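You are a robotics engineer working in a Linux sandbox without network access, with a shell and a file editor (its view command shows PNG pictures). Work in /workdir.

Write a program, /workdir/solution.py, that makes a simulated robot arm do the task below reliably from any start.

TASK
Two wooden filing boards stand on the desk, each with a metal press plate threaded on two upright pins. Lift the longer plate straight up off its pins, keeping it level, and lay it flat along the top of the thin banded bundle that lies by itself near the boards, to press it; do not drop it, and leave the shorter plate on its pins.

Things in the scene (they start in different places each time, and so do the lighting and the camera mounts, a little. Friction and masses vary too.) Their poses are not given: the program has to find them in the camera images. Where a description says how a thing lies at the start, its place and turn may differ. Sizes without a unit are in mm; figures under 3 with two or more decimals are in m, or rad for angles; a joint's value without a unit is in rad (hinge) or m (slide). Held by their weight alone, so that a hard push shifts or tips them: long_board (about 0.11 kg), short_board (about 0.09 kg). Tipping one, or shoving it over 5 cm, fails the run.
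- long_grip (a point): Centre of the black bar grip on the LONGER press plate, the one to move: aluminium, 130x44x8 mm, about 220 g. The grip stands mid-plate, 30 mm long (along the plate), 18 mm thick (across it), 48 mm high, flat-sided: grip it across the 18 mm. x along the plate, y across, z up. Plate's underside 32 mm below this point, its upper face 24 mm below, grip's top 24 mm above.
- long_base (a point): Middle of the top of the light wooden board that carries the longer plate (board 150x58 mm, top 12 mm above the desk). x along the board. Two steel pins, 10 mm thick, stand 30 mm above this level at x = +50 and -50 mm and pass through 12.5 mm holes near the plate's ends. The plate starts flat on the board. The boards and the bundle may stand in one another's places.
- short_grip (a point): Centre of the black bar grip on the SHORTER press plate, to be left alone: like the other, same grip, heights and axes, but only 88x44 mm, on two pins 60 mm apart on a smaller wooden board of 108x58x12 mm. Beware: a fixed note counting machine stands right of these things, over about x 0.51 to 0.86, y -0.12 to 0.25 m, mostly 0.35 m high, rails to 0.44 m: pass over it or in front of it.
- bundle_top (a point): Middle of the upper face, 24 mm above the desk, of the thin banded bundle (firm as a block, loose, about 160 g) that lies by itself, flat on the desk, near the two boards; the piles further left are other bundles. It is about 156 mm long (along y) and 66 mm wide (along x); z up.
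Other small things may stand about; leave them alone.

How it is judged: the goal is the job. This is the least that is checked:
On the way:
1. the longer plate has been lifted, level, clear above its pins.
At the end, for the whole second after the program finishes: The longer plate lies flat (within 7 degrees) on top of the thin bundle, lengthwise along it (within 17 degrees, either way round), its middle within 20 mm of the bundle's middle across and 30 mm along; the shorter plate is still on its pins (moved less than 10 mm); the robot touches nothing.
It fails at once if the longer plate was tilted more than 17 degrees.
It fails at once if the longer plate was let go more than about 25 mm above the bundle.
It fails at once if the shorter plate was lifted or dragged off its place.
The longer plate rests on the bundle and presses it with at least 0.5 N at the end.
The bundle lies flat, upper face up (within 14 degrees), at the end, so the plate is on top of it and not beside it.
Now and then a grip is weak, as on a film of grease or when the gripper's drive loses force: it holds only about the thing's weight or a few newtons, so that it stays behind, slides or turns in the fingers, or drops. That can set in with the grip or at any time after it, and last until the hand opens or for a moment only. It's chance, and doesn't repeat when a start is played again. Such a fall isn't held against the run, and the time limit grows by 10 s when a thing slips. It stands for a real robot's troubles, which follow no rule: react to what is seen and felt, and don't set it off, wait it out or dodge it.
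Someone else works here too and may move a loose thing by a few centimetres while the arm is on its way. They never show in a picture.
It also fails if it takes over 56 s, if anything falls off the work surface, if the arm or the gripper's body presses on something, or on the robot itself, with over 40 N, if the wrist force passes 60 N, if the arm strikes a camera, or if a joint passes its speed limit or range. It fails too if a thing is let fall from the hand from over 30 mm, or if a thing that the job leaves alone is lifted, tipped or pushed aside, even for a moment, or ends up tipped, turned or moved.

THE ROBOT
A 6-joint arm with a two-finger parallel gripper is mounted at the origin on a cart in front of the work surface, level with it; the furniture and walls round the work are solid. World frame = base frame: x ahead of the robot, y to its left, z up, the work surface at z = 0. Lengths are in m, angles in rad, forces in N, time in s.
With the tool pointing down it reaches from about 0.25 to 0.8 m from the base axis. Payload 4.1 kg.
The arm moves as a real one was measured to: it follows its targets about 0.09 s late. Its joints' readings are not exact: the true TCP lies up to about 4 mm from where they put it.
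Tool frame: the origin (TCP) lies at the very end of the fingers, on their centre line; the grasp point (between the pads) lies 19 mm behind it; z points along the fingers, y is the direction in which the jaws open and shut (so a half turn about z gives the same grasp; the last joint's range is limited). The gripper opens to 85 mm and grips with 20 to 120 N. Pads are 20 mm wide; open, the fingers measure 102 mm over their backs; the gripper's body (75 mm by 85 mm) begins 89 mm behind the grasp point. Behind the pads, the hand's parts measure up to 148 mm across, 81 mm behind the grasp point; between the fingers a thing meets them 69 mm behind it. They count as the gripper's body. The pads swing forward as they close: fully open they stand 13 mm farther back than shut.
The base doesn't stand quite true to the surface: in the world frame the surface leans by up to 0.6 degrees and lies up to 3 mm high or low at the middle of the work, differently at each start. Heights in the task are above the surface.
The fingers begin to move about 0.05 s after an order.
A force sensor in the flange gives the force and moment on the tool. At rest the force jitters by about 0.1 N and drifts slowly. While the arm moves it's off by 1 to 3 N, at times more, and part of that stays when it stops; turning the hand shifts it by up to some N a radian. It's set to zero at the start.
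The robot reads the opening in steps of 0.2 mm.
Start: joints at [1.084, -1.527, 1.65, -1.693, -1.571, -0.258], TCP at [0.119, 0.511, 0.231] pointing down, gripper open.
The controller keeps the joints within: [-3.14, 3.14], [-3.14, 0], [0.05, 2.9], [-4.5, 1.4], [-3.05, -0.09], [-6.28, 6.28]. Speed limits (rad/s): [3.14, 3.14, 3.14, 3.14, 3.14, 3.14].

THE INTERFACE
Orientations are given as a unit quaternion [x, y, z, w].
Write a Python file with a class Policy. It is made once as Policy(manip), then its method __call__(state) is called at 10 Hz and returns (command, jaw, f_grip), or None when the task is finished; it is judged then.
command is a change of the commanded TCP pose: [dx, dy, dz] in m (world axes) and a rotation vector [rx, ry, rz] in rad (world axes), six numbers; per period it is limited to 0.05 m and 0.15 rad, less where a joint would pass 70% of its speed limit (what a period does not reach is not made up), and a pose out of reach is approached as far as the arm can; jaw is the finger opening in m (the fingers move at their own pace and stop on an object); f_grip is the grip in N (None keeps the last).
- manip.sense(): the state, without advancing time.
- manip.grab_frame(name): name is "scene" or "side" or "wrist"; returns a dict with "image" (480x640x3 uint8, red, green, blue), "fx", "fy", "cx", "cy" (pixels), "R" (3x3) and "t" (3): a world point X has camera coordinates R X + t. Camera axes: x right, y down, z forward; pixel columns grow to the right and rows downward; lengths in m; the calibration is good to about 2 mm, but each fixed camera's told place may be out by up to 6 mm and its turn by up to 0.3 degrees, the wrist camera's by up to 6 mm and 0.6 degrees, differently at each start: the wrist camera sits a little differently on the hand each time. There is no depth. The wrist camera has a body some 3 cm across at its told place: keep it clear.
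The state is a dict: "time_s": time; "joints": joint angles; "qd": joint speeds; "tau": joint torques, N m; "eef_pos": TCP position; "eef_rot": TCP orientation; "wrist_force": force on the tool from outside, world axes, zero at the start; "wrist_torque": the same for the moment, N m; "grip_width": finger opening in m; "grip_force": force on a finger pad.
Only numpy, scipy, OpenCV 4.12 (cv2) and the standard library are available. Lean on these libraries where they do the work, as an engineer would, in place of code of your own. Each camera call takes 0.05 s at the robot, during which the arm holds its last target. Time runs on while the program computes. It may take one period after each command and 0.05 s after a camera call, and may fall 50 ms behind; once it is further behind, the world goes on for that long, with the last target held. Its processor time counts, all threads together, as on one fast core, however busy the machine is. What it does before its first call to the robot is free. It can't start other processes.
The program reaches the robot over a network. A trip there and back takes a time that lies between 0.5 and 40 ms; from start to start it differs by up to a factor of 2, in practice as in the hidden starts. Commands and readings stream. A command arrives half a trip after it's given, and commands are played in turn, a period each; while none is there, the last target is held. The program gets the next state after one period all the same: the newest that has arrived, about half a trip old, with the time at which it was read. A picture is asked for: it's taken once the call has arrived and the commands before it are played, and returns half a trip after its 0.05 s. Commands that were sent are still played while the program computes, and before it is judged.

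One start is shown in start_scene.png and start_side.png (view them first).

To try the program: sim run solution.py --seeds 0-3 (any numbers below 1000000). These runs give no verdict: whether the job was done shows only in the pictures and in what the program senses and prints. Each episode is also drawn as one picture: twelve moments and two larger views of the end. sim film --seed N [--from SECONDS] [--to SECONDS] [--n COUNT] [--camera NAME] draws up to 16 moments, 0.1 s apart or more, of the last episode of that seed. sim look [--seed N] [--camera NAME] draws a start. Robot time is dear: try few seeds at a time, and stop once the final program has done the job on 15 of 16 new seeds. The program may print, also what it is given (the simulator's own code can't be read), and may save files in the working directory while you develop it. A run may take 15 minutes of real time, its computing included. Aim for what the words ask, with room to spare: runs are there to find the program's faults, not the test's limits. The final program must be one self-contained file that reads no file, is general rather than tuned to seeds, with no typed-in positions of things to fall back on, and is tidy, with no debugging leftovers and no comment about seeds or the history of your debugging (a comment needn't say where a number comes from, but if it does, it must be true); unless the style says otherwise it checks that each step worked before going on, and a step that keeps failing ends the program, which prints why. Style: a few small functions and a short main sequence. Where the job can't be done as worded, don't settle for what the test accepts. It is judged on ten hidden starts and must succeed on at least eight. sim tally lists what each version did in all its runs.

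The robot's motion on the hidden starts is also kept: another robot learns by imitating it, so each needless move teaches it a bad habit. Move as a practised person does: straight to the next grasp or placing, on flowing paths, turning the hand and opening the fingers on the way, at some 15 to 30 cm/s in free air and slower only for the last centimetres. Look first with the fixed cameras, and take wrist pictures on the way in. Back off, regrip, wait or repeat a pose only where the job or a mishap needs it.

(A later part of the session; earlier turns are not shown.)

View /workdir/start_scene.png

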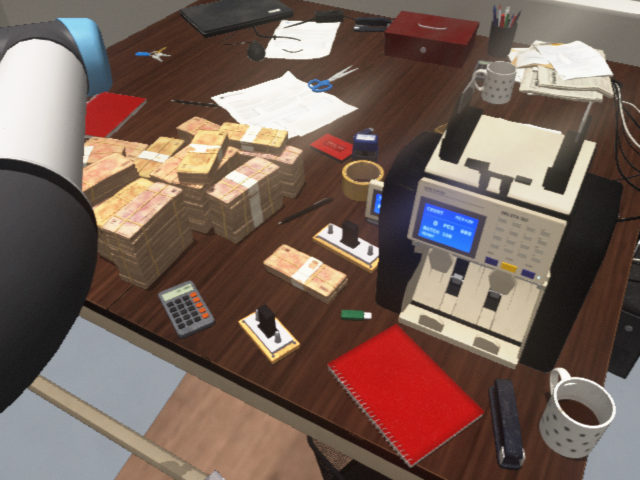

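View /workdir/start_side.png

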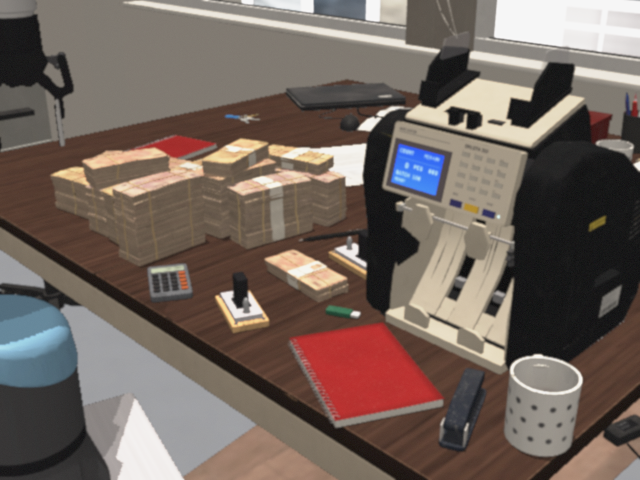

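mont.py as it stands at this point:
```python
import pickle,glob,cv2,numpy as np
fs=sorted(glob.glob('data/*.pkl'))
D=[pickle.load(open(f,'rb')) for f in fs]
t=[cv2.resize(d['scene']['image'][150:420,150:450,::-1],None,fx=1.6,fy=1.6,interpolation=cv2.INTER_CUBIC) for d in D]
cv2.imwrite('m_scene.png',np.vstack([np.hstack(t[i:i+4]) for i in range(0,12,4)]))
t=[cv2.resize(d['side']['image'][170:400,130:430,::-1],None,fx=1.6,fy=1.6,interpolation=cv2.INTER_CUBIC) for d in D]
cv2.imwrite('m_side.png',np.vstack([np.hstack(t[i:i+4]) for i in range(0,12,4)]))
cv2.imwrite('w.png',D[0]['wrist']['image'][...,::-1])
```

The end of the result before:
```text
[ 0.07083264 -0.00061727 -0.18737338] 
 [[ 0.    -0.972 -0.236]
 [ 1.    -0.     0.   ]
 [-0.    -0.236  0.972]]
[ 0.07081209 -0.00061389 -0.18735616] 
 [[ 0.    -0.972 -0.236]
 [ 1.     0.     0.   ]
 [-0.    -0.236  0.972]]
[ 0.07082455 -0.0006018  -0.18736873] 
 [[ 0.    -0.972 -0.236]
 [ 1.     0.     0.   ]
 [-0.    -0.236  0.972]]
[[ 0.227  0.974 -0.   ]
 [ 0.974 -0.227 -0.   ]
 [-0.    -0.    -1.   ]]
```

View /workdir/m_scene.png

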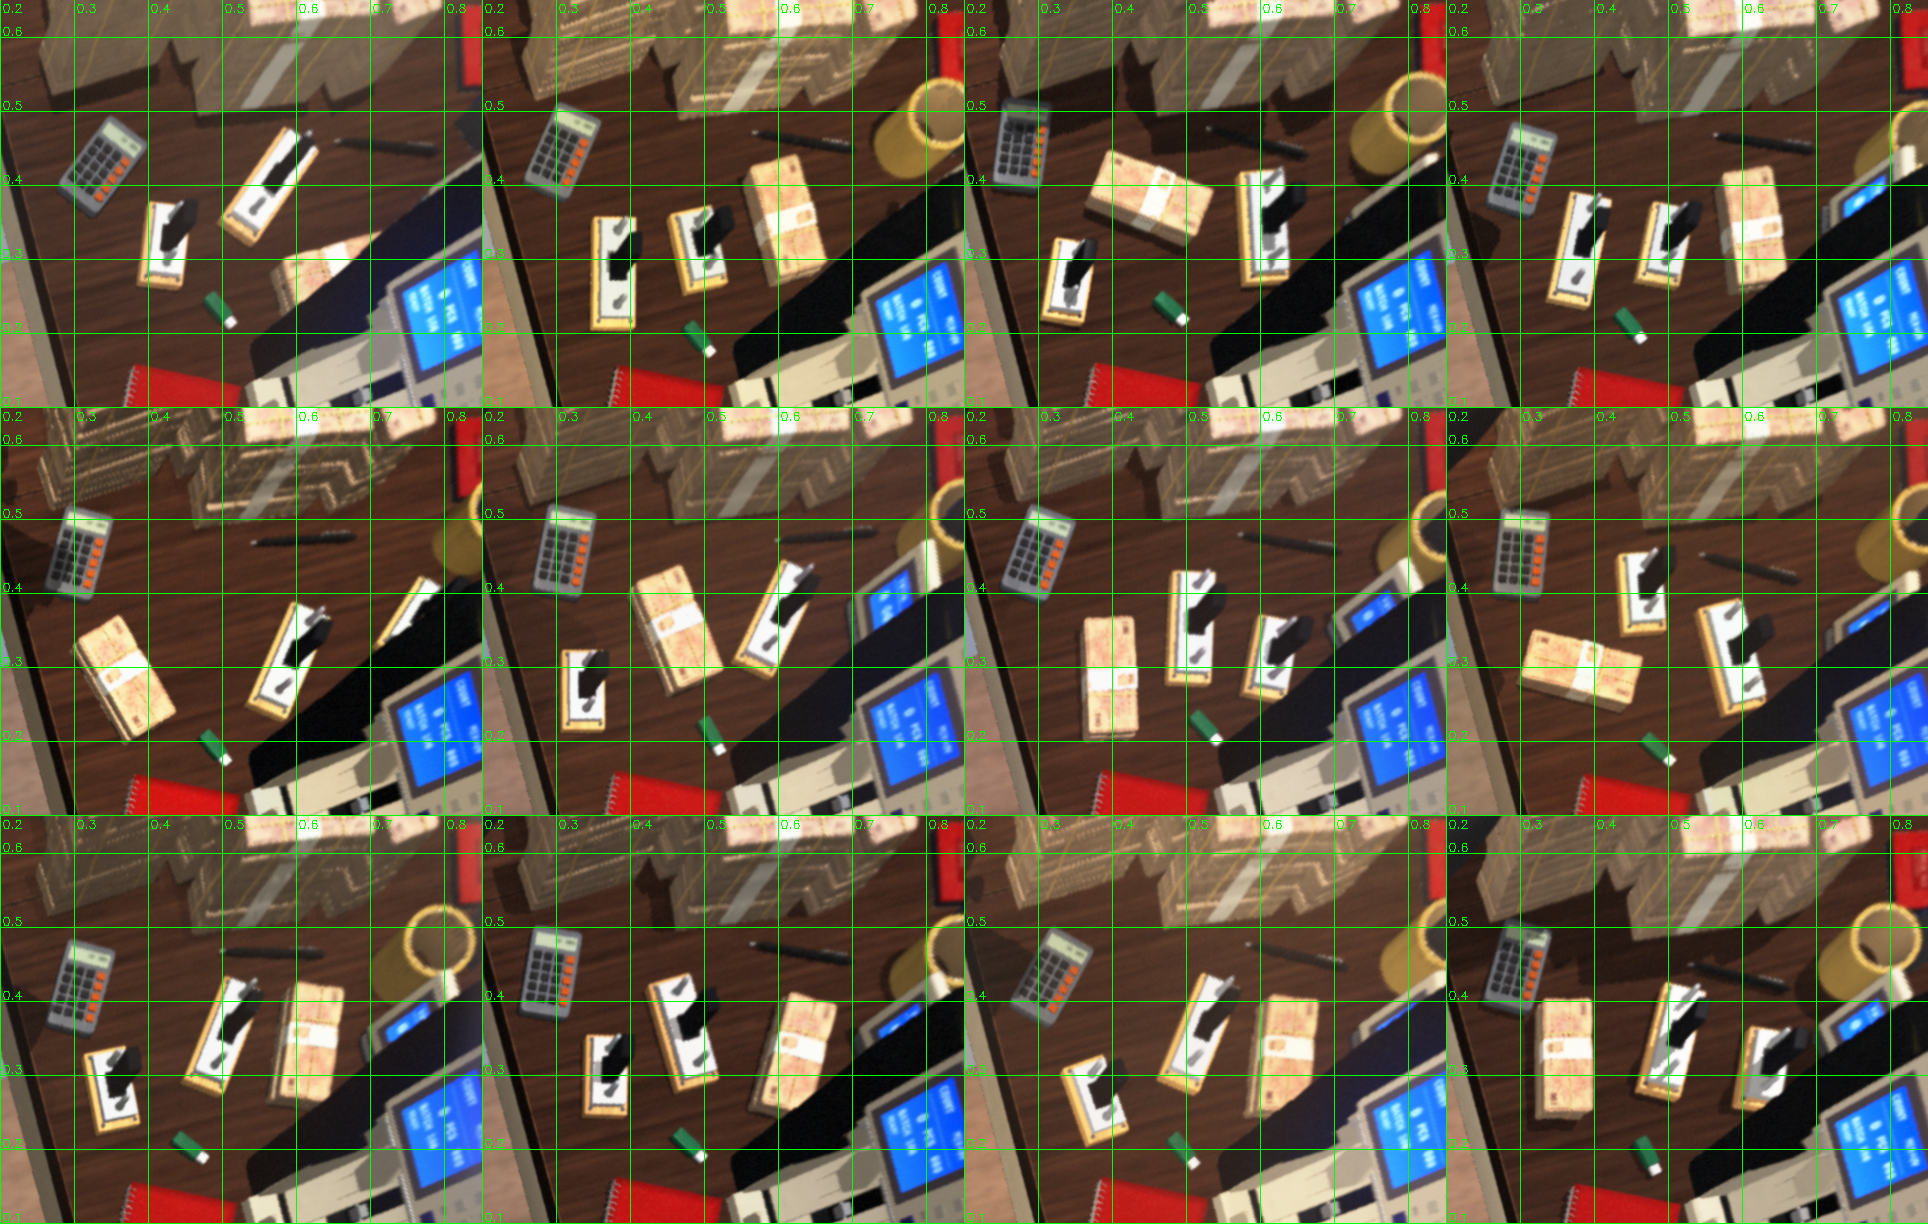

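```bash
cd /workdir; cat > z.py <<'E'
import pickle,glob,cv2,numpy as np
D=[pickle.load(open(f,'rb')) for f in sorted(glob.glob('data/*.pkl'))]
d=D[10];o=[]
for n,(x0,y0) in (('scene',(330,30)),('side',(330,10))):
    im=d[n]['image'][y0:y0+380,x0:x0+310,::-1]
    im=(255*(im/255.)**.6).astype('u1')
    im=cv2.resize(im,None,fx=3,fy=3,interpolation=cv2.INTER_CUBIC)
    for x in range(340,640,20): cv2.putText(im,str(x),((x-x0)*3-10,12),0,.4,(0,255,0));cv2.line(im,((x-x0)*3+1,14),((x-x0)*3+1,24),(0,255,0))
    for y in range(40,400,20): cv2.putText(im,str(y),(0,(y-y0)*3+4),0,.4,(0,255,0))
    o.append(im)
cv2.imwrite('w.png',np.hstack(o))
E
python3 z.py
```

View /workdir/w.png

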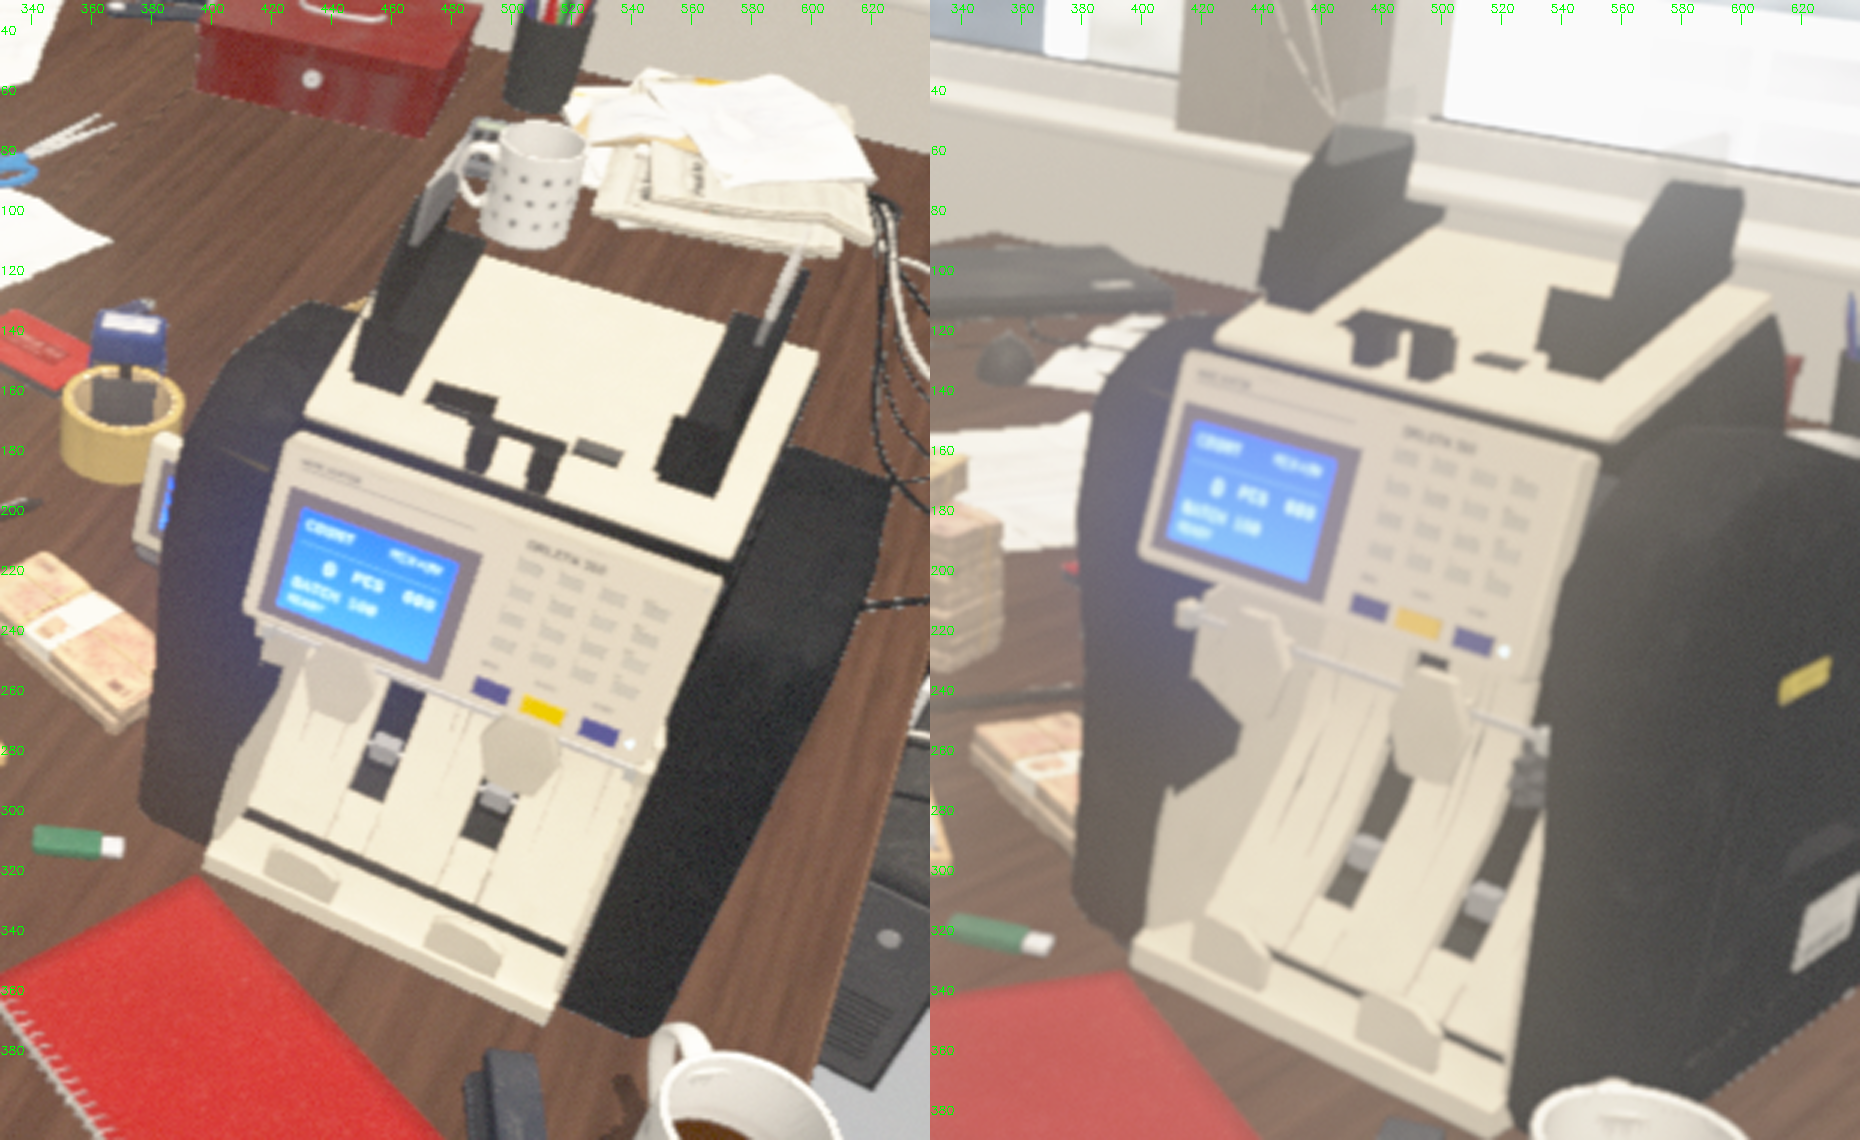

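```bash
cd /workdir; cat > tri.py <<'E'
import pickle,glob,cv2,numpy as np
D=[pickle.load(open(f,'rb')) for f in sorted(glob.glob('data/*.pkl'))]
d=D[10]
P=lambda f:np.array([[f['fx'],0,f['cx']],[0,f['fy'],f['cy']],[0,0,1]])@np.c_[f['R'],f['t']]
pts={'panelTL':((298,432),(1187,350)),'panelTR':((724,578),(1598,455)),'panelBL':((245,610),(1139,552)),'topFL':((305,412),(1215,336)),'topFR':((730,556),(1612,437)),'topBR':((817,352),(1772,293)),
'railLfoot':((352,375),(1260,290)),'railLtop':((415,243),(1327,165)),'railLtopB':((460,140),(1415,87)),'footL':((141,805),(1074,895)),'trayL':((204,866),(1131,962)),'trayR':((546,1024),(1490,1138)),'sideLback':((310,302),(1190,315))}
for k,(a,b) in pts.items():
    a=np.array(a)/3+(330,30);b=(np.array(b)-(930,0))/3+(330,10)
    X=cv2.triangulatePoints(P(d['scene']),P(d['side']),a,b);print(k,(X[:3,0]/X[3]).round(3))
E
python3 tri.py
```

```text
panelTL [0.538 0.126 0.329]
panelTR [ 0.598 -0.059  0.323]
panelBL [0.513 0.121 0.24 ]
topFL [0.556 0.134 0.33 ]
topFR [ 0.608 -0.056  0.328]
topBR [ 0.721 -0.026  0.367]
railLfoot [0.568 0.119 0.353]
railLtop [0.603 0.123 0.405]
railLtopB [0.664 0.142 0.43 ]
footL [0.53  0.183 0.035]
trayL [0.532 0.134 0.021]
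trayR [ 0.584 -0.064  0.019]
sideLback [0.589 0.18  0.336]
```

```bash
cd /workdir; mkdir -p sv; cat > survey.py <<'E'
import numpy as np, pickle, time
from scipy.spatial.transform import Rotation as Ro
def down(yaw,tilt=0): return Ro.from_euler('z',yaw)*Ro.from_euler('y',tilt)*Ro.from_euler('x',np.pi)
class Policy:
    def __init__(s,m): s.m=m; s.g=s.run(); s.log=[]; s.fr=[]
    def __call__(s,st):
        s.st=st; s.log.append(st); return next(s.g,None)
    def go(s,p,R,n,jaw=.085):
        p0,R0=s.p,s.R; rv=(R*R0.inv()).as_rotvec(); u0=0
        for i in range(1,n+1):
            u=.5-.5*np.cos(np.pi*i/n)
            yield np.r_[(np.array(p)-p0)*(u-u0),rv*(u-u0)],jaw,40
            u0=u
            if i==n//2: s.fr.append((s.st,s.m.grab_frame('wrist')))
        s.p,s.R=np.array(p),R
        for i in range(3): yield np.zeros(6),jaw,40
        s.fr.append((s.st,s.m.grab_frame('wrist')))
    def run(s):
        s.p=s.st['eef_pos'];s.R=Ro.from_quat(s.st['eef_rot'])
        sc=s.m.grab_frame('scene')
        yield from s.go([.40,.36,.22],down(1.57),14)
        yield from s.go([.62,.34,.25],down(1.57),10,.05)
        yield from s.go([.66,.33,.27],down(1.57,.3),6,.05)
        yield from s.go([.50,.36,.15],down(1.57,.3),10,.018)
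        pickle.dump((s.log,s.fr,sc,s.m.grab_frame('scene'),s.m.grab_frame('side')),open(f'sv/{time.time_ns()}.pkl','wb'))
E
sim run survey.py --seeds 0,2,4 ; cat > m2.py <<'E'
import pickle,glob,cv2,numpy as np
for k,f in enumerate(sorted(glob.glob('sv/*.pkl'))):
    log,fr,sc,sc2,sd=pickle.load(open(f,'rb'))
    t=[x[1]['image'][...,::-1] for x in fr]+[sc2['image'][...,::-1]]
    cv2.imwrite(f'sv{k}.png',np.vstack([np.hstack(t[i:i+3]) for i in (0,3,6)]))
    print(np.diff([s['time_s'] for s in log]).round(2))
E
python3 m2.py; ls pics
```

View /workdir/sv0.png

```text
seed 0: ran (7.2 s)
  peaks (forces smoothed over 0.04 s; joint_speed as a share of its limit): {'wrist_N': 3.8, 'joint_speed': 0.42}
seed 2: ran (7.14 s)
  peaks (forces smoothed over 0.04 s; joint_speed as a share of its limit): {'wrist_N': 3.75, 'joint_speed': 0.42}; upsets: ['bundle was moved 19 mm at 5.2 s']
seed 4: ran (7.22 s)
  peaks (forces smoothed over 0.04 s; joint_speed as a share of its limit): {'wrist_N': 3.8, 'joint_speed': 0.42}
seed 0 drawn, picture: /workdir/pics/film_15_0.png
seed 2 drawn, picture: /workdir/pics/film_15_2.png
seed 4 drawn, picture: /workdir/pics/film_15_4.png
3 run
[0.16 0.1  0.1  0.1  0.1  0.1  0.1  0.17 0.1  0.1  0.1  0.1  0.1  0.1
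 0.1  0.1  0.1  0.17 0.1  0.1  0.1  0.1  0.17 0.1  0.1  0.1  0.1  0.1
 0.1  0.1  0.17 0.1  0.1  0.17 0.1  0.1  0.1  0.1  0.1  0.17 0.1  0.1
 0.1  0.1  0.17 0.1  0.1  0.1  0.1  0.1  0.1  0.1 ]
[0.16 0.1  0.1  0.1  0.1  0.1  0.1  0.16 0.1  0.1  0.1  0.1  0.1  0.1
 0.1  0.1  0.1  0.16 0.1  0.1  0.1  0.1  0.16 0.1  0.1  0.1  0.1  0.1
 0.1  0.1  0.16 0.1  0.1  0.16 0.1  0.1  0.1  0.1  0.1  0.16 0.1  0.1
 0.1  0.1  0.16 0.1  0.1  0.1  0.1  0.1  0.1  0.1 ]
[0.16 0.1  0.1  0.1  0.1  0.1  0.1  0.17 0.1  0.1  0.1  0.1  0.1  0.1
 0.1  0.1  0.1  0.17 0.1  0.1  0.1  0.1  0.17 0.1  0.1  0.1  0.1  0.1
 0.1  0.1  0.17 0.1  0.1  0.17 0.1  0.1  0.1  0.1  0.1  0.17 0.1  0.1
 0.1  0.1  0.17 0.1  0.1  0.1  0.1  0.1  0.1  0.1 ]
film_15_0.png
film_15_2.png
film_15_4.png
look_1.png
```

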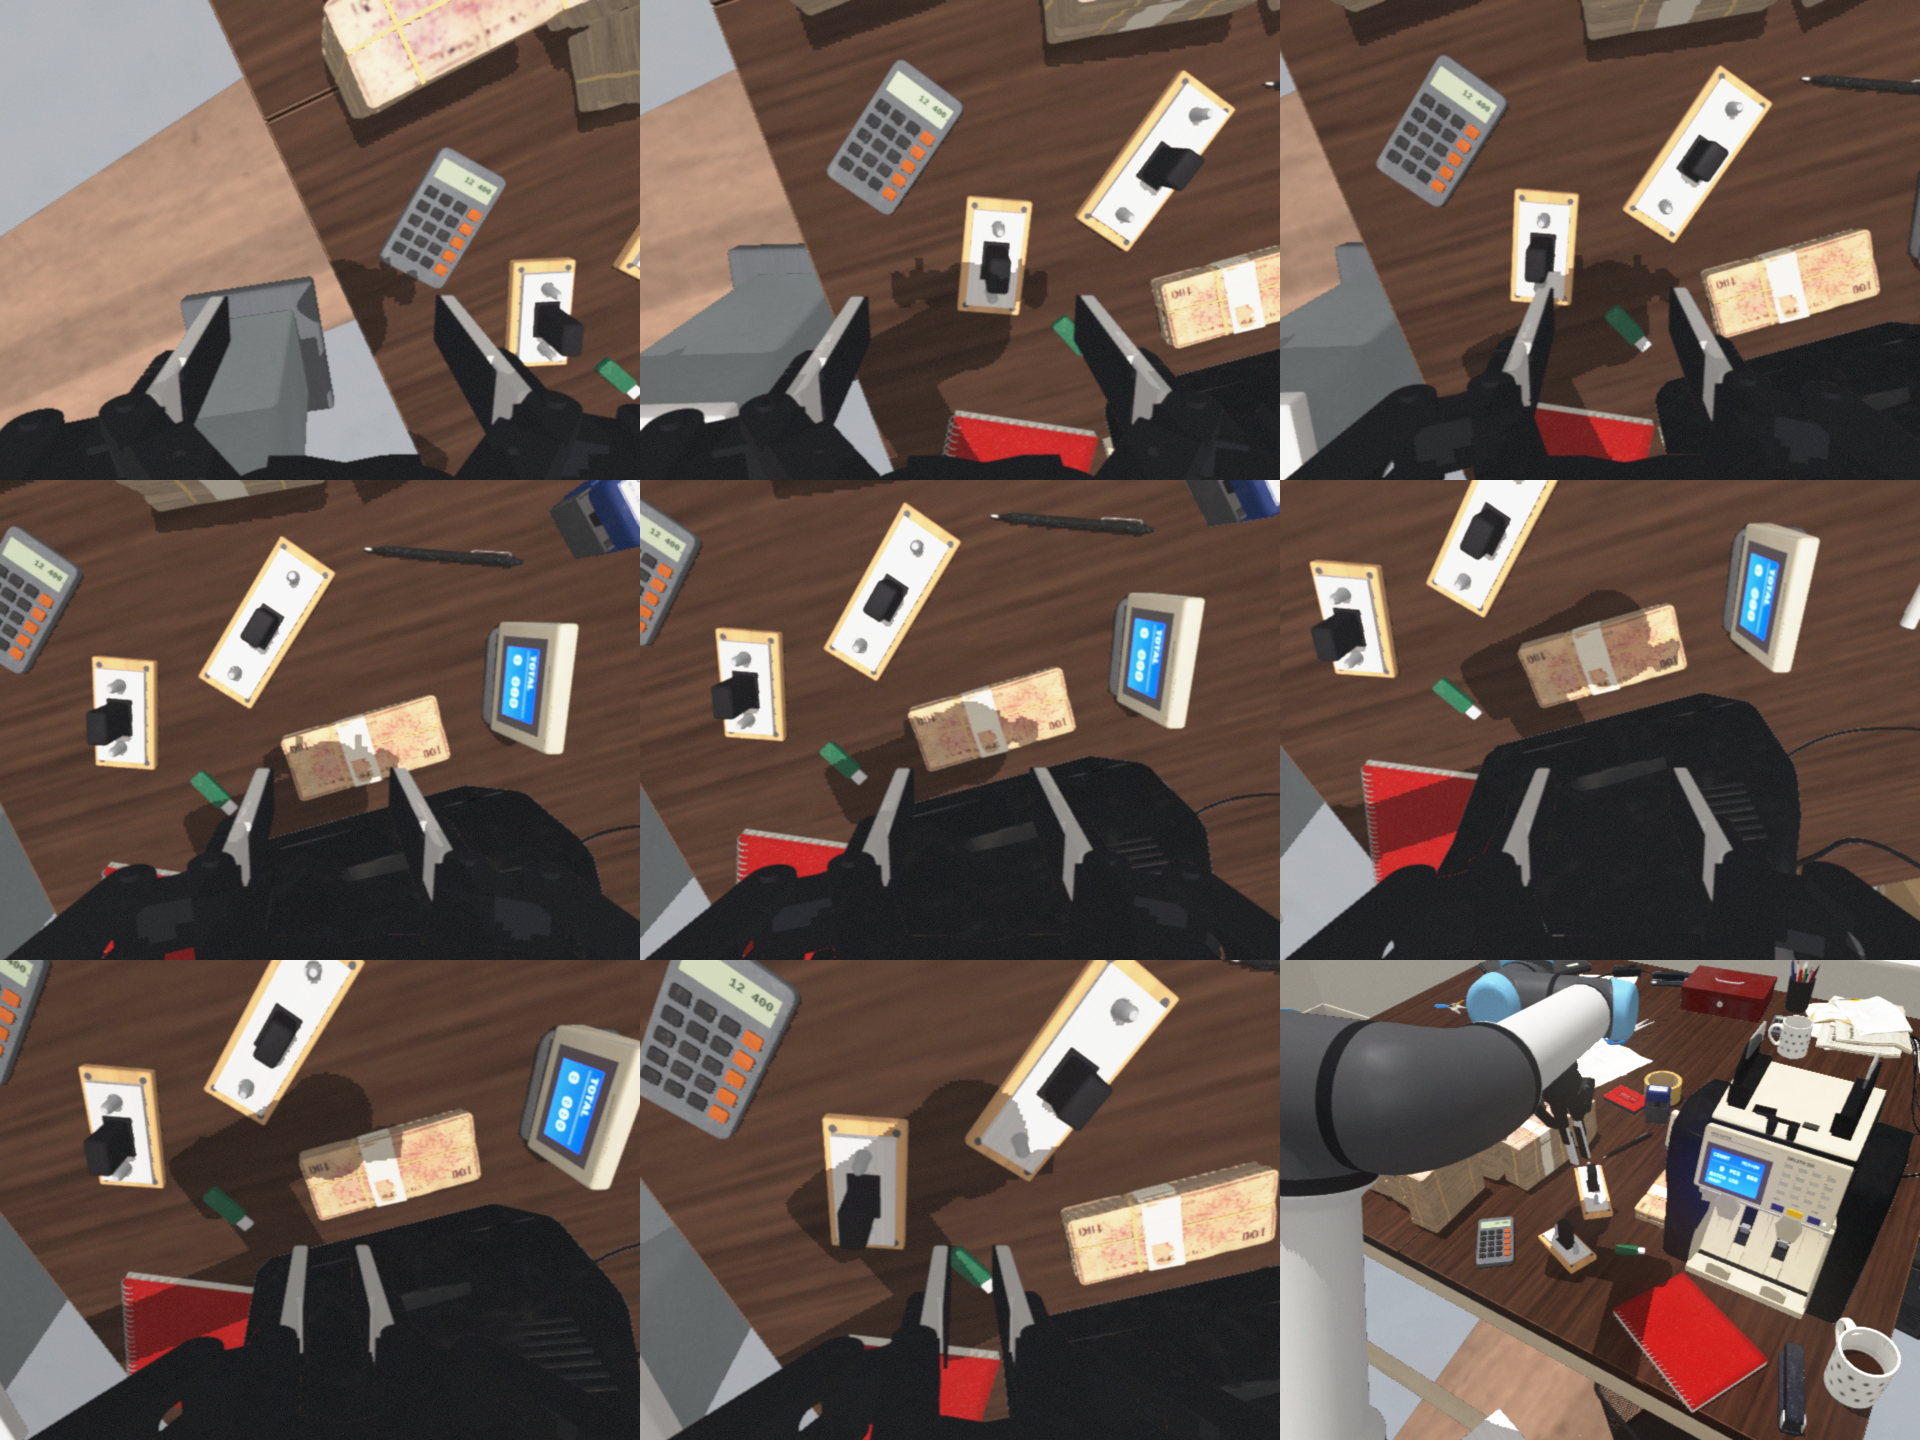

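View /workdir/sv2.png

View /workdir/pics/film_15_2.png

```bash
cd /workdir; cat > fk.py <<'E'
import pickle,glob,cv2,numpy as np
from scipy.spatial.transform import Rotation as Ro
from scipy.optimize import least_squares
np.set_printoptions(precision=4,suppress=True,linewidth=170)
log,fr,sc,sc2,sd=pickle.load(open(sorted(glob.glob('sv/*.pkl'))[0],'rb'))
def fk(q,p):
    d=[p[0],0,0,p[3],p[4],p[5]];a=[0,p[1],p[2],0,0,0];al=[np.pi/2,0,0,np.pi/2,-np.pi/2,0]
    T=np.diag([-1.,-1,1,1])
    for i in range(6):
        c,s=np.cos(q[i]),np.sin(q[i]);ca,sa=np.cos(al[i]),np.sin(al[i])
        T=T@np.array([[c,-s*ca,s*sa,a[i]*c],[s,c*ca,-c*sa,a[i]*s],[0,sa,ca,d[i]],[0,0,0,1]])
    return T
r=least_squares(lambda p:np.concatenate([fk(s['joints'],p)[:3,3]-s['eef_pos'] for s in log]),[.1625,-.425,-.3922,.1333,.0997,.308])
print(r.x,np.abs(r.fun).max())
for s in log: print(round(s['time_s'],2),s['eef_pos'],s['wrist_force'].round(2),s['wrist_torque'].round(3),s['grip_width'],s['grip_force'])
for s,f in fr:
    Rt=Ro.from_quat(s['eef_rot']).as_matrix();print(Rt.T@(-f['R'].T@f['t']-s['eef_pos']),list(f))
s,f=fr[1];Rt=Ro.from_quat(s['eef_rot']).as_matrix();print(Rt.T@f['R'].T)
def back(f,u,v,z):
    c=-f['R'].T@f['t'];d=f['R'].T@[(u-f['cx'])/f['fx'],(v-f['cy'])/f['fy'],1];return c+d*(z-c[2])/d[2]
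f=fr[5][1]
print('machine foot',back(f,1500-1280,747-480,0),back(f,1700-1280,693-480,0))
print('bundle',[back(f,u-1280,v-480,.024) for u,v in ((1520,655),(1675,607),(1687,665),(1540,707))])
E
python3 fk.py
```

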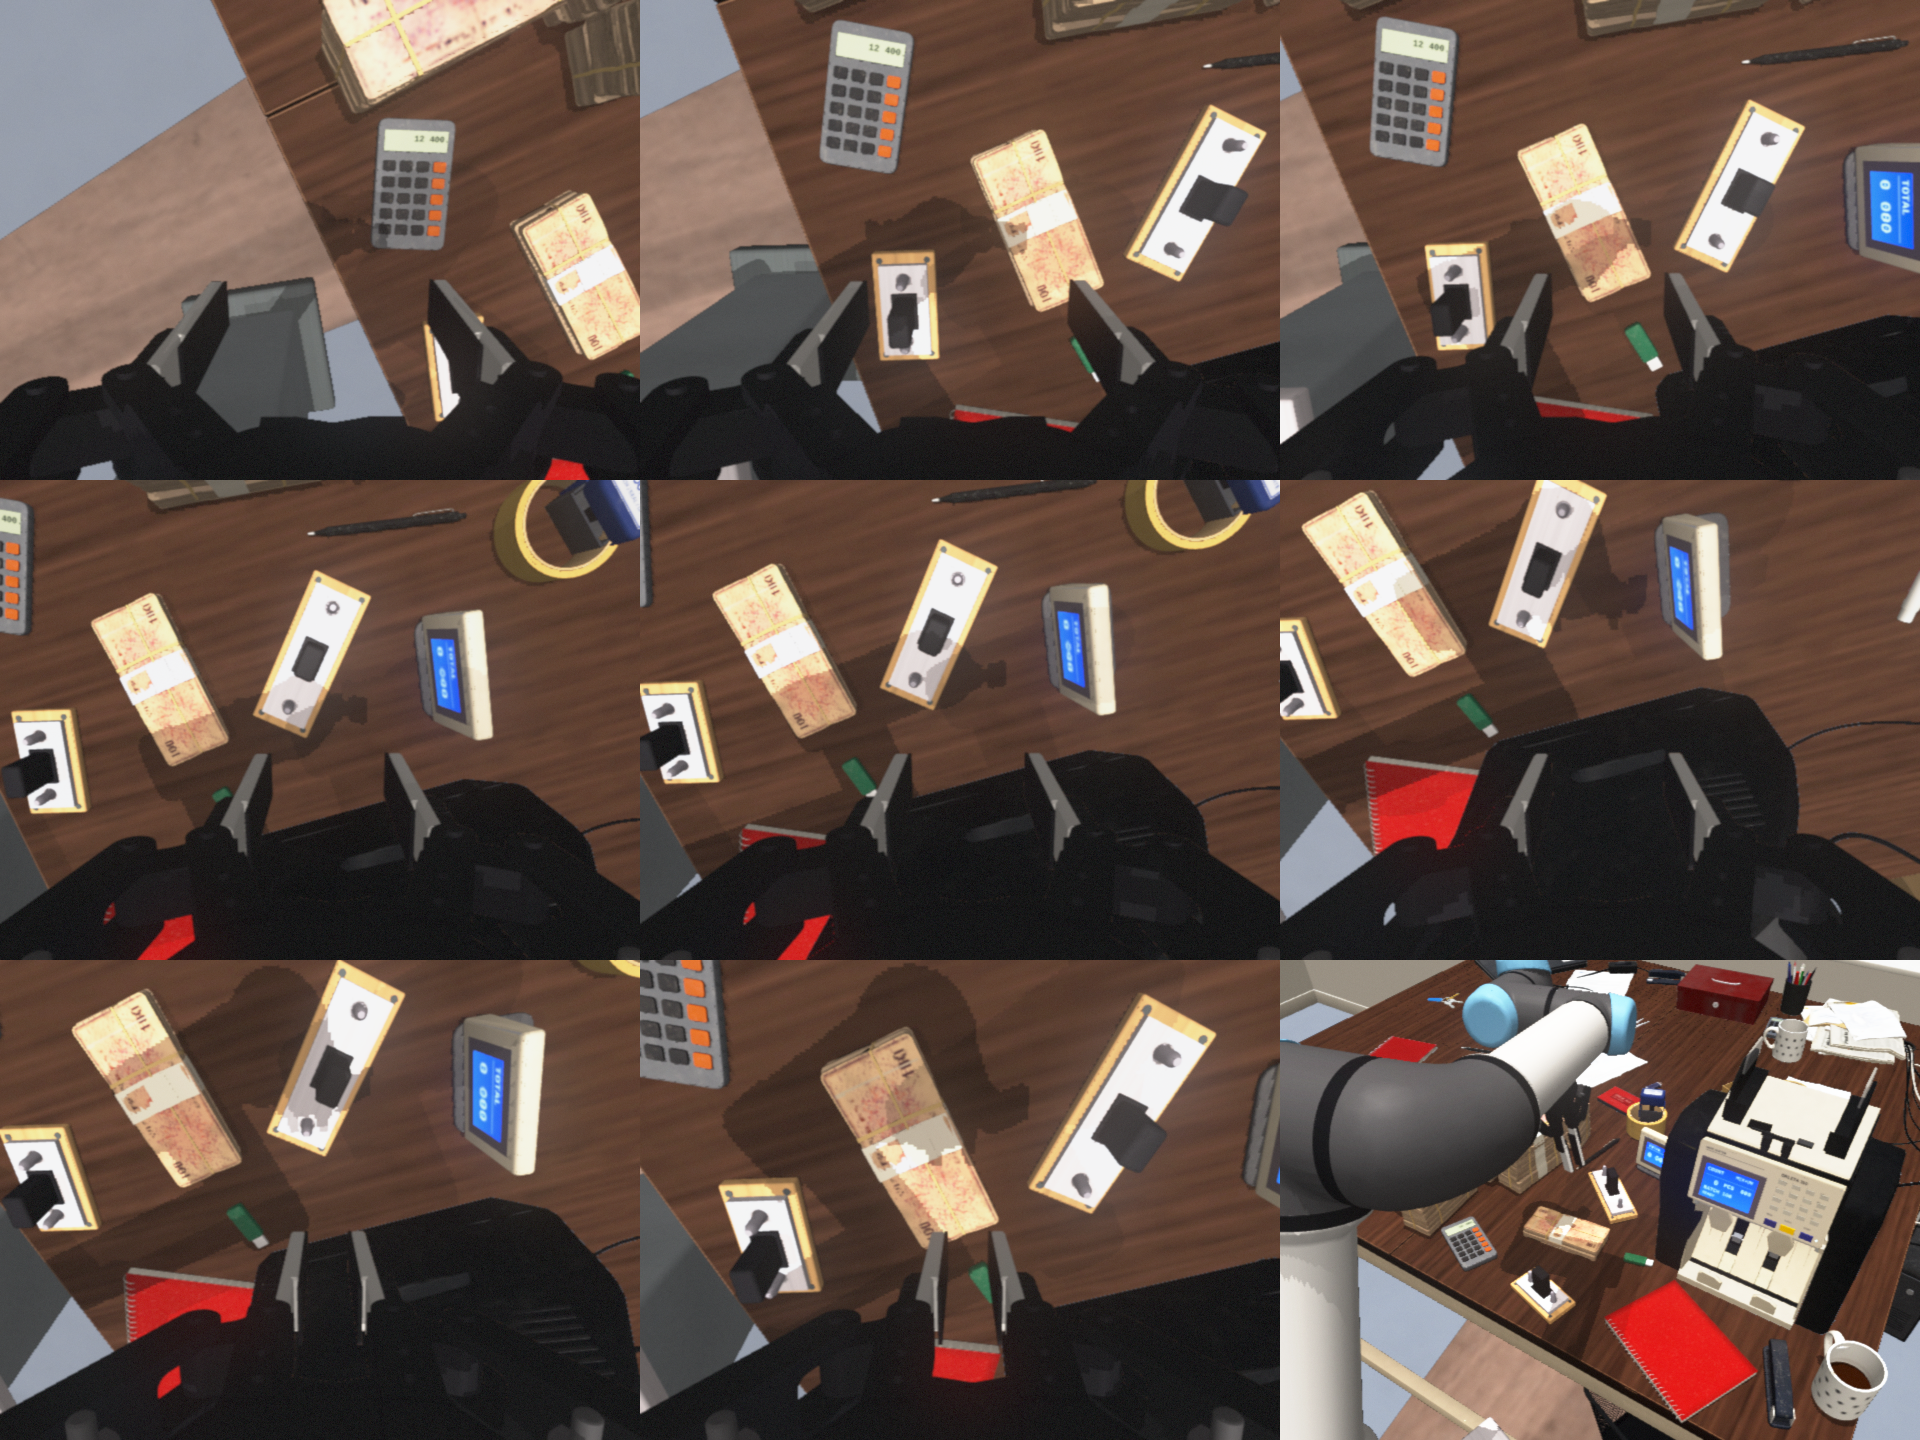

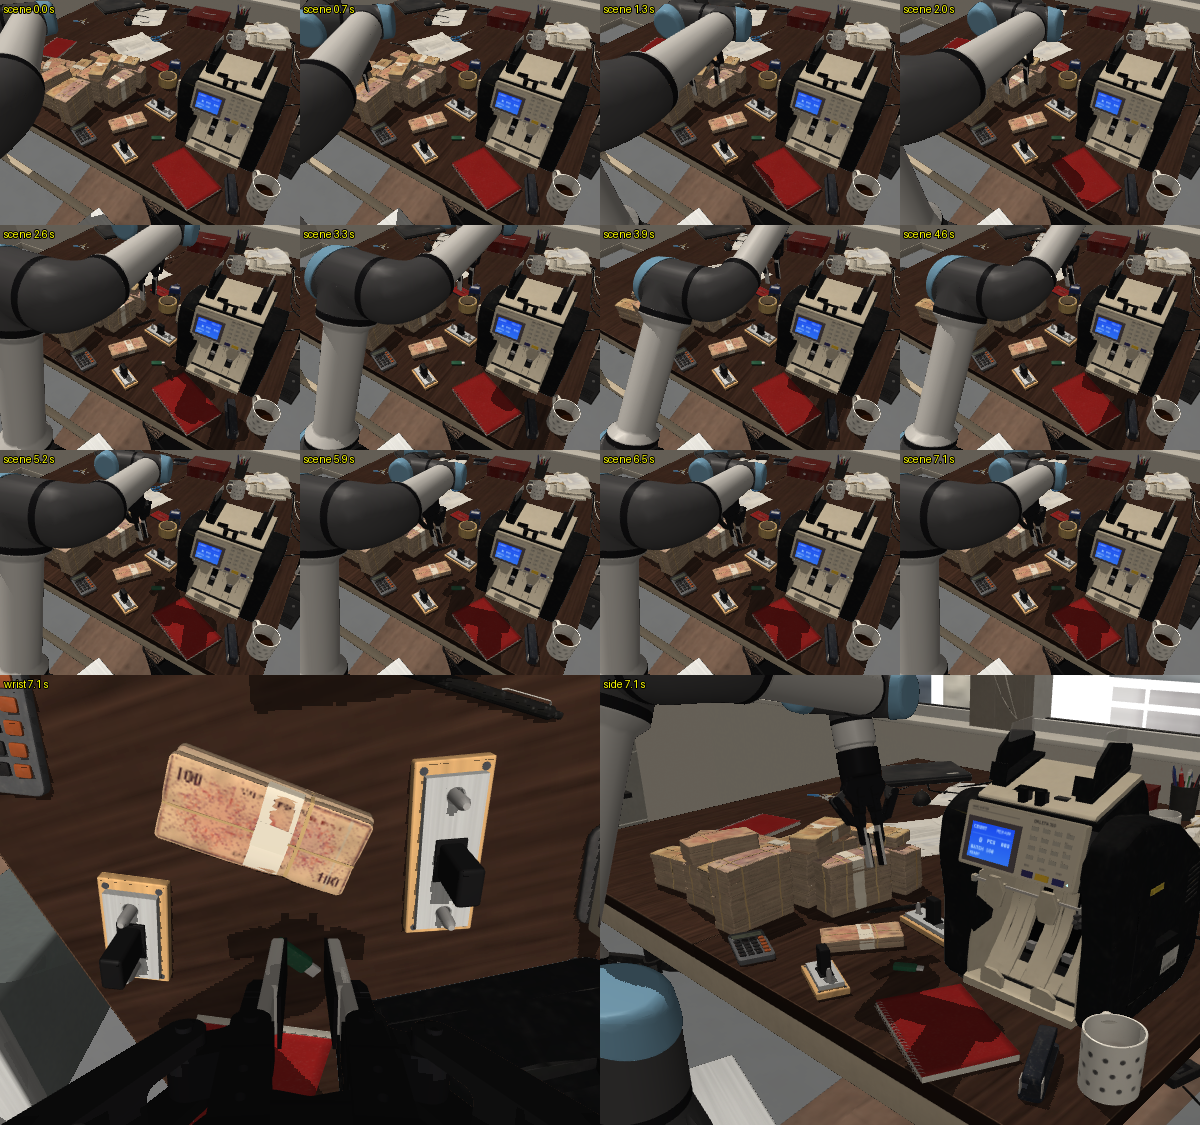

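```text
[ 0.163  -0.425  -0.392   0.134   0.1     0.3085] 1.2273515537231106e-12
0.0 [0.1191 0.5113 0.2311] [0. 0. 0.] [-0.    -0.001  0.001] 0.085408 0.0
0.16 [0.1199 0.5109 0.2311] [-1.19  0.41 -0.22] [ 0.024  0.077 -0.003] 0.085094 0.0
0.26 [0.1247 0.5083 0.2309] [-1.11  1.12 -0.23] [ 0.061  0.104 -0.012] 0.084937 0.0
0.36 [0.1358 0.5023 0.2304] [-1.27  1.37  0.22] [ 0.064  0.096 -0.008] 0.084937 0.0
0.46 [0.1533 0.4931 0.2298] [-1.5   0.27  0.08] [0.046 0.117 0.019] 0.084937 0.0
0.56 [0.176  0.4809 0.2289] [-1.82  1.32 -0.85] [0.064 0.079 0.01 ] 0.084937 0.0
0.66 [0.203  0.4665 0.2279] [-1.6   0.95 -0.07] [0.046 0.082 0.003] 0.084937 0.0
0.76 [0.2328 0.4506 0.2267] [-2.76 -0.58  0.52] [0.02  0.06  0.002] 0.084937 0.0
0.93 [0.2668 0.432  0.2254] [-3.3   1.44 -0.82] [ 0.182  0.35  -0.002] 0.084937 0.0
1.02 [0.2947 0.4172 0.2243] [ 0.77  1.27 -0.33] [ 0.032  0.047 -0.006] 0.084937 0.0
1.12 [0.3237 0.4015 0.2231] [-0.93  0.71 -0.08] [-0.005 -0.008  0.002] 0.084937 0.0
1.23 [0.3497 0.3874 0.222 ] [-0.52 -0.23 -0.15] [-0.038 -0.024 -0.003] 0.084937 0.0
1.32 [0.371  0.3758 0.2211] [-1.39 -0.09 -0.33] [-0.033 -0.041  0.008] 0.084937 0.0
1.43 [0.3868 0.3672 0.2204] [-0.57  0.14 -0.94] [-0.032 -0.039 -0.002] 0.084937 0.0
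1.52 [0.3963 0.362  0.2201] [-1.18  0.01  0.27] [-0.055 -0.039  0.008] 0.084937 0.0
1.62 [0.3996 0.3602 0.2199] [-0.84  0.34  0.12] [-0.017 -0.022 -0.002] 0.084937 0.0
1.73 [0.4  0.36 0.22] [-1.26  0.81 -0.67] [ 0.019  0.04  -0.008] 0.084937 0.0
1.82 [0.4  0.36 0.22] [-0.98  0.57 -0.32] [ 0.009  0.032 -0.004] 0.084937 0.0
1.99 [0.4013 0.3599 0.2203] [-1.52  1.04 -0.8 ] [0.02  0.093 0.007] 0.08022699999999999 0.0
2.09 [0.4085 0.3593 0.2213] [-2.57  0.48 -1.07] [0.027 0.2   0.   ] 0.065312 0.0
2.19 [0.4251 0.358  0.2237] [-2.96  0.2  -0.52] [0.016 0.174 0.002] 0.050868 0.0
2.29 [0.45   0.3558 0.2272] [-2.09  1.01 -0.18] [0.025 0.15  0.006] 0.049926 0.0
2.39 [0.4809 0.353  0.2315] [-2.13 -0.23 -1.02] [0.018 0.105 0.006] 0.049926 0.0
2.56 [0.5177 0.3495 0.2361] [-4.18  0.74 -0.13] [0.069 0.423 0.004] 0.049926 0.0
2.66 [0.5479 0.347  0.2407] [-1.52  0.45 -0.09] [0.018 0.048 0.002] 0.049926 0.0
2.76 [0.5773 0.3441 0.2444] [ 0.11  1.22 -1.15] [ 0.001 -0.057 -0.006] 0.049926 0.0
2.86 [0.6003 0.3418 0.2472] [-0.86  0.07  0.08] [-0.008 -0.064 -0.002] 0.049926 0.0
2.96 [0.6144 0.3404 0.2489] [-0.41  0.29  0.18] [-0.021 -0.099  0.002] 0.049926 0.0
3.06 [0.6195 0.3399 0.2497] [-0.13  0.24 -0.54] [-0.    -0.071 -0.   ] 0.049926 0.0
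3.16 [0.6201 0.34   0.2498] [-1.02  0.19 -1.05] [0.002 0.03  0.002] 0.049926 0.0
3.26 [0.62 0.34 0.25] [-0.92  0.39 -0.45] [ 0.004  0.027 -0.006] 0.049926 0.0
3.42 [0.6206 0.3398 0.2504] [-1.69 -0.28 -0.62] [-0.024  0.09   0.   ] 0.049926 0.0
3.52 [0.6242 0.3386 0.2522] [-1.43 -0.03 -1.26] [ 0.01   0.11  -0.006] 0.049926 0.0
3.62 [0.6318 0.3367 0.2561] [-2.   -0.55 -1.54] [ 0.095  0.086 -0.003] 0.049926 0.0
3.79 [0.6424 0.3343 0.2612] [-2.18 -1.2  -1.14] [ 0.189  0.141 -0.023] 0.049926 0.0
3.89 [0.651  0.3323 0.2657] [-0.99  0.47 -1.68] [ 0.427 -0.    -0.002] 0.049926 0.0
3.99 [0.6573 0.3311 0.2684] [-1.25  1.32 -1.03] [ 0.541 -0.018  0.002] 0.049926 0.0
4.09 [0.6598 0.3305 0.2695] [-1.23  0.74 -1.83] [ 0.545  0.01  -0.01 ] 0.049926 0.0
4.19 [0.66   0.3301 0.2697] [-1.63  0.01 -1.8 ] [ 0.526  0.019 -0.008] 0.049926 0.0
4.29 [0.6601 0.33   0.2699] [-1.4   0.14 -1.99] [ 0.519  0.033 -0.008] 0.049926 0.0
4.46 [0.6592 0.3302 0.2692] [-0.33 -0.2  -1.34] [ 0.486 -0.057  0.022] 0.045216 0.0
4.56 [0.6542 0.3311 0.2653] [ 0.33  0.47 -1.53] [ 0.461 -0.106  0.033] 0.030300999999999998 0.0
4.66 [0.6423 0.3335 0.2563] [ 0.   -0.59 -0.96] [ 0.488 -0.07   0.02 ] 0.018212 0.0
4.76 [0.6242 0.337  0.2428] [-0.42 -0.74 -1.3 ] [ 0.483 -0.064  0.022] 0.018054999999999998 0.0
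4.86 [0.6017 0.3413 0.2261] [-0.53 -0.9  -1.72] [ 0.498 -0.019  0.007] 0.018054999999999998 0.0
5.03 [0.5748 0.3463 0.2063] [ 1.28 -0.85  0.52] [ 0.353 -0.264  0.087] 0.018054999999999998 0.0
5.12 [0.5529 0.3504 0.1895] [-2.52 -0.3  -2.43] [ 0.512  0.023 -0.009] 0.018054999999999998 0.0
5.22 [0.5312 0.3544 0.1734] [-0.63 -0.58 -1.88] [ 0.538  0.081 -0.015] 0.018054999999999998 0.0
5.33 [0.5143 0.3575 0.1608] [-2.15  0.23 -3.12] [ 0.563  0.133 -0.051] 0.018054999999999998 0.0
5.42 [0.504  0.3593 0.1532] [-2.14 -0.39 -2.35] [ 0.544  0.128 -0.028] 0.018054999999999998 0.0
5.53 [0.5003 0.36   0.1504] [-1.46 -0.6  -1.85] [ 0.53   0.066 -0.031] 0.018054999999999998 0.0
5.62 [0.4999 0.3601 0.1501] [-1.21  0.15 -1.57] [ 0.523  0.034 -0.006] 0.018054999999999998 0.0
5.72 [0.5  0.36 0.15] [-1.05 -0.31 -1.49] [ 0.505  0.016 -0.017] 0.018054999999999998 0.0
[ 0.0698  0.0019 -0.1872] ['image', 'fx', 'fy', 'cx', 'cy', 'R', 't']
[ 0.0708 -0.0006 -0.1873] ['image', 'fx', 'fy', 'cx', 'cy', 'R', 't']
[ 0.0706  0.0021 -0.1877] ['image', 'fx', 'fy', 'cx', 'cy', 'R', 't']
[ 0.0708 -0.0006 -0.1874] ['image', 'fx', 'fy', 'cx', 'cy', 'R', 't']
[ 0.0717  0.0002 -0.1874] ['image', 'fx', 'fy', 'cx', 'cy', 'R', 't']
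[ 0.0708 -0.0006 -0.1874] ['image', 'fx', 'fy', 'cx', 'cy', 'R', 't']
[ 0.0716 -0.0026 -0.186 ] ['image', 'fx', 'fy', 'cx', 'cy', 'R', 't']
[ 0.0708 -0.0006 -0.1874] ['image', 'fx', 'fy', 'cx', 'cy', 'R', 't']
[[ 0.0002 -0.9718 -0.2358]
 [ 1.      0.0001  0.0002]
 [-0.0001 -0.2358  0.9718]]
machine foot [0.5405 0.1664 0.    ] [0.762  0.2355 0.    ]
bundle [array([0.579 , 0.2886, 0.024 ]), array([0.724, 0.335, 0.024]), array([0.7403, 0.2781, 0.024 ]), array([0.594 , 0.2317, 0.024 ])]
```

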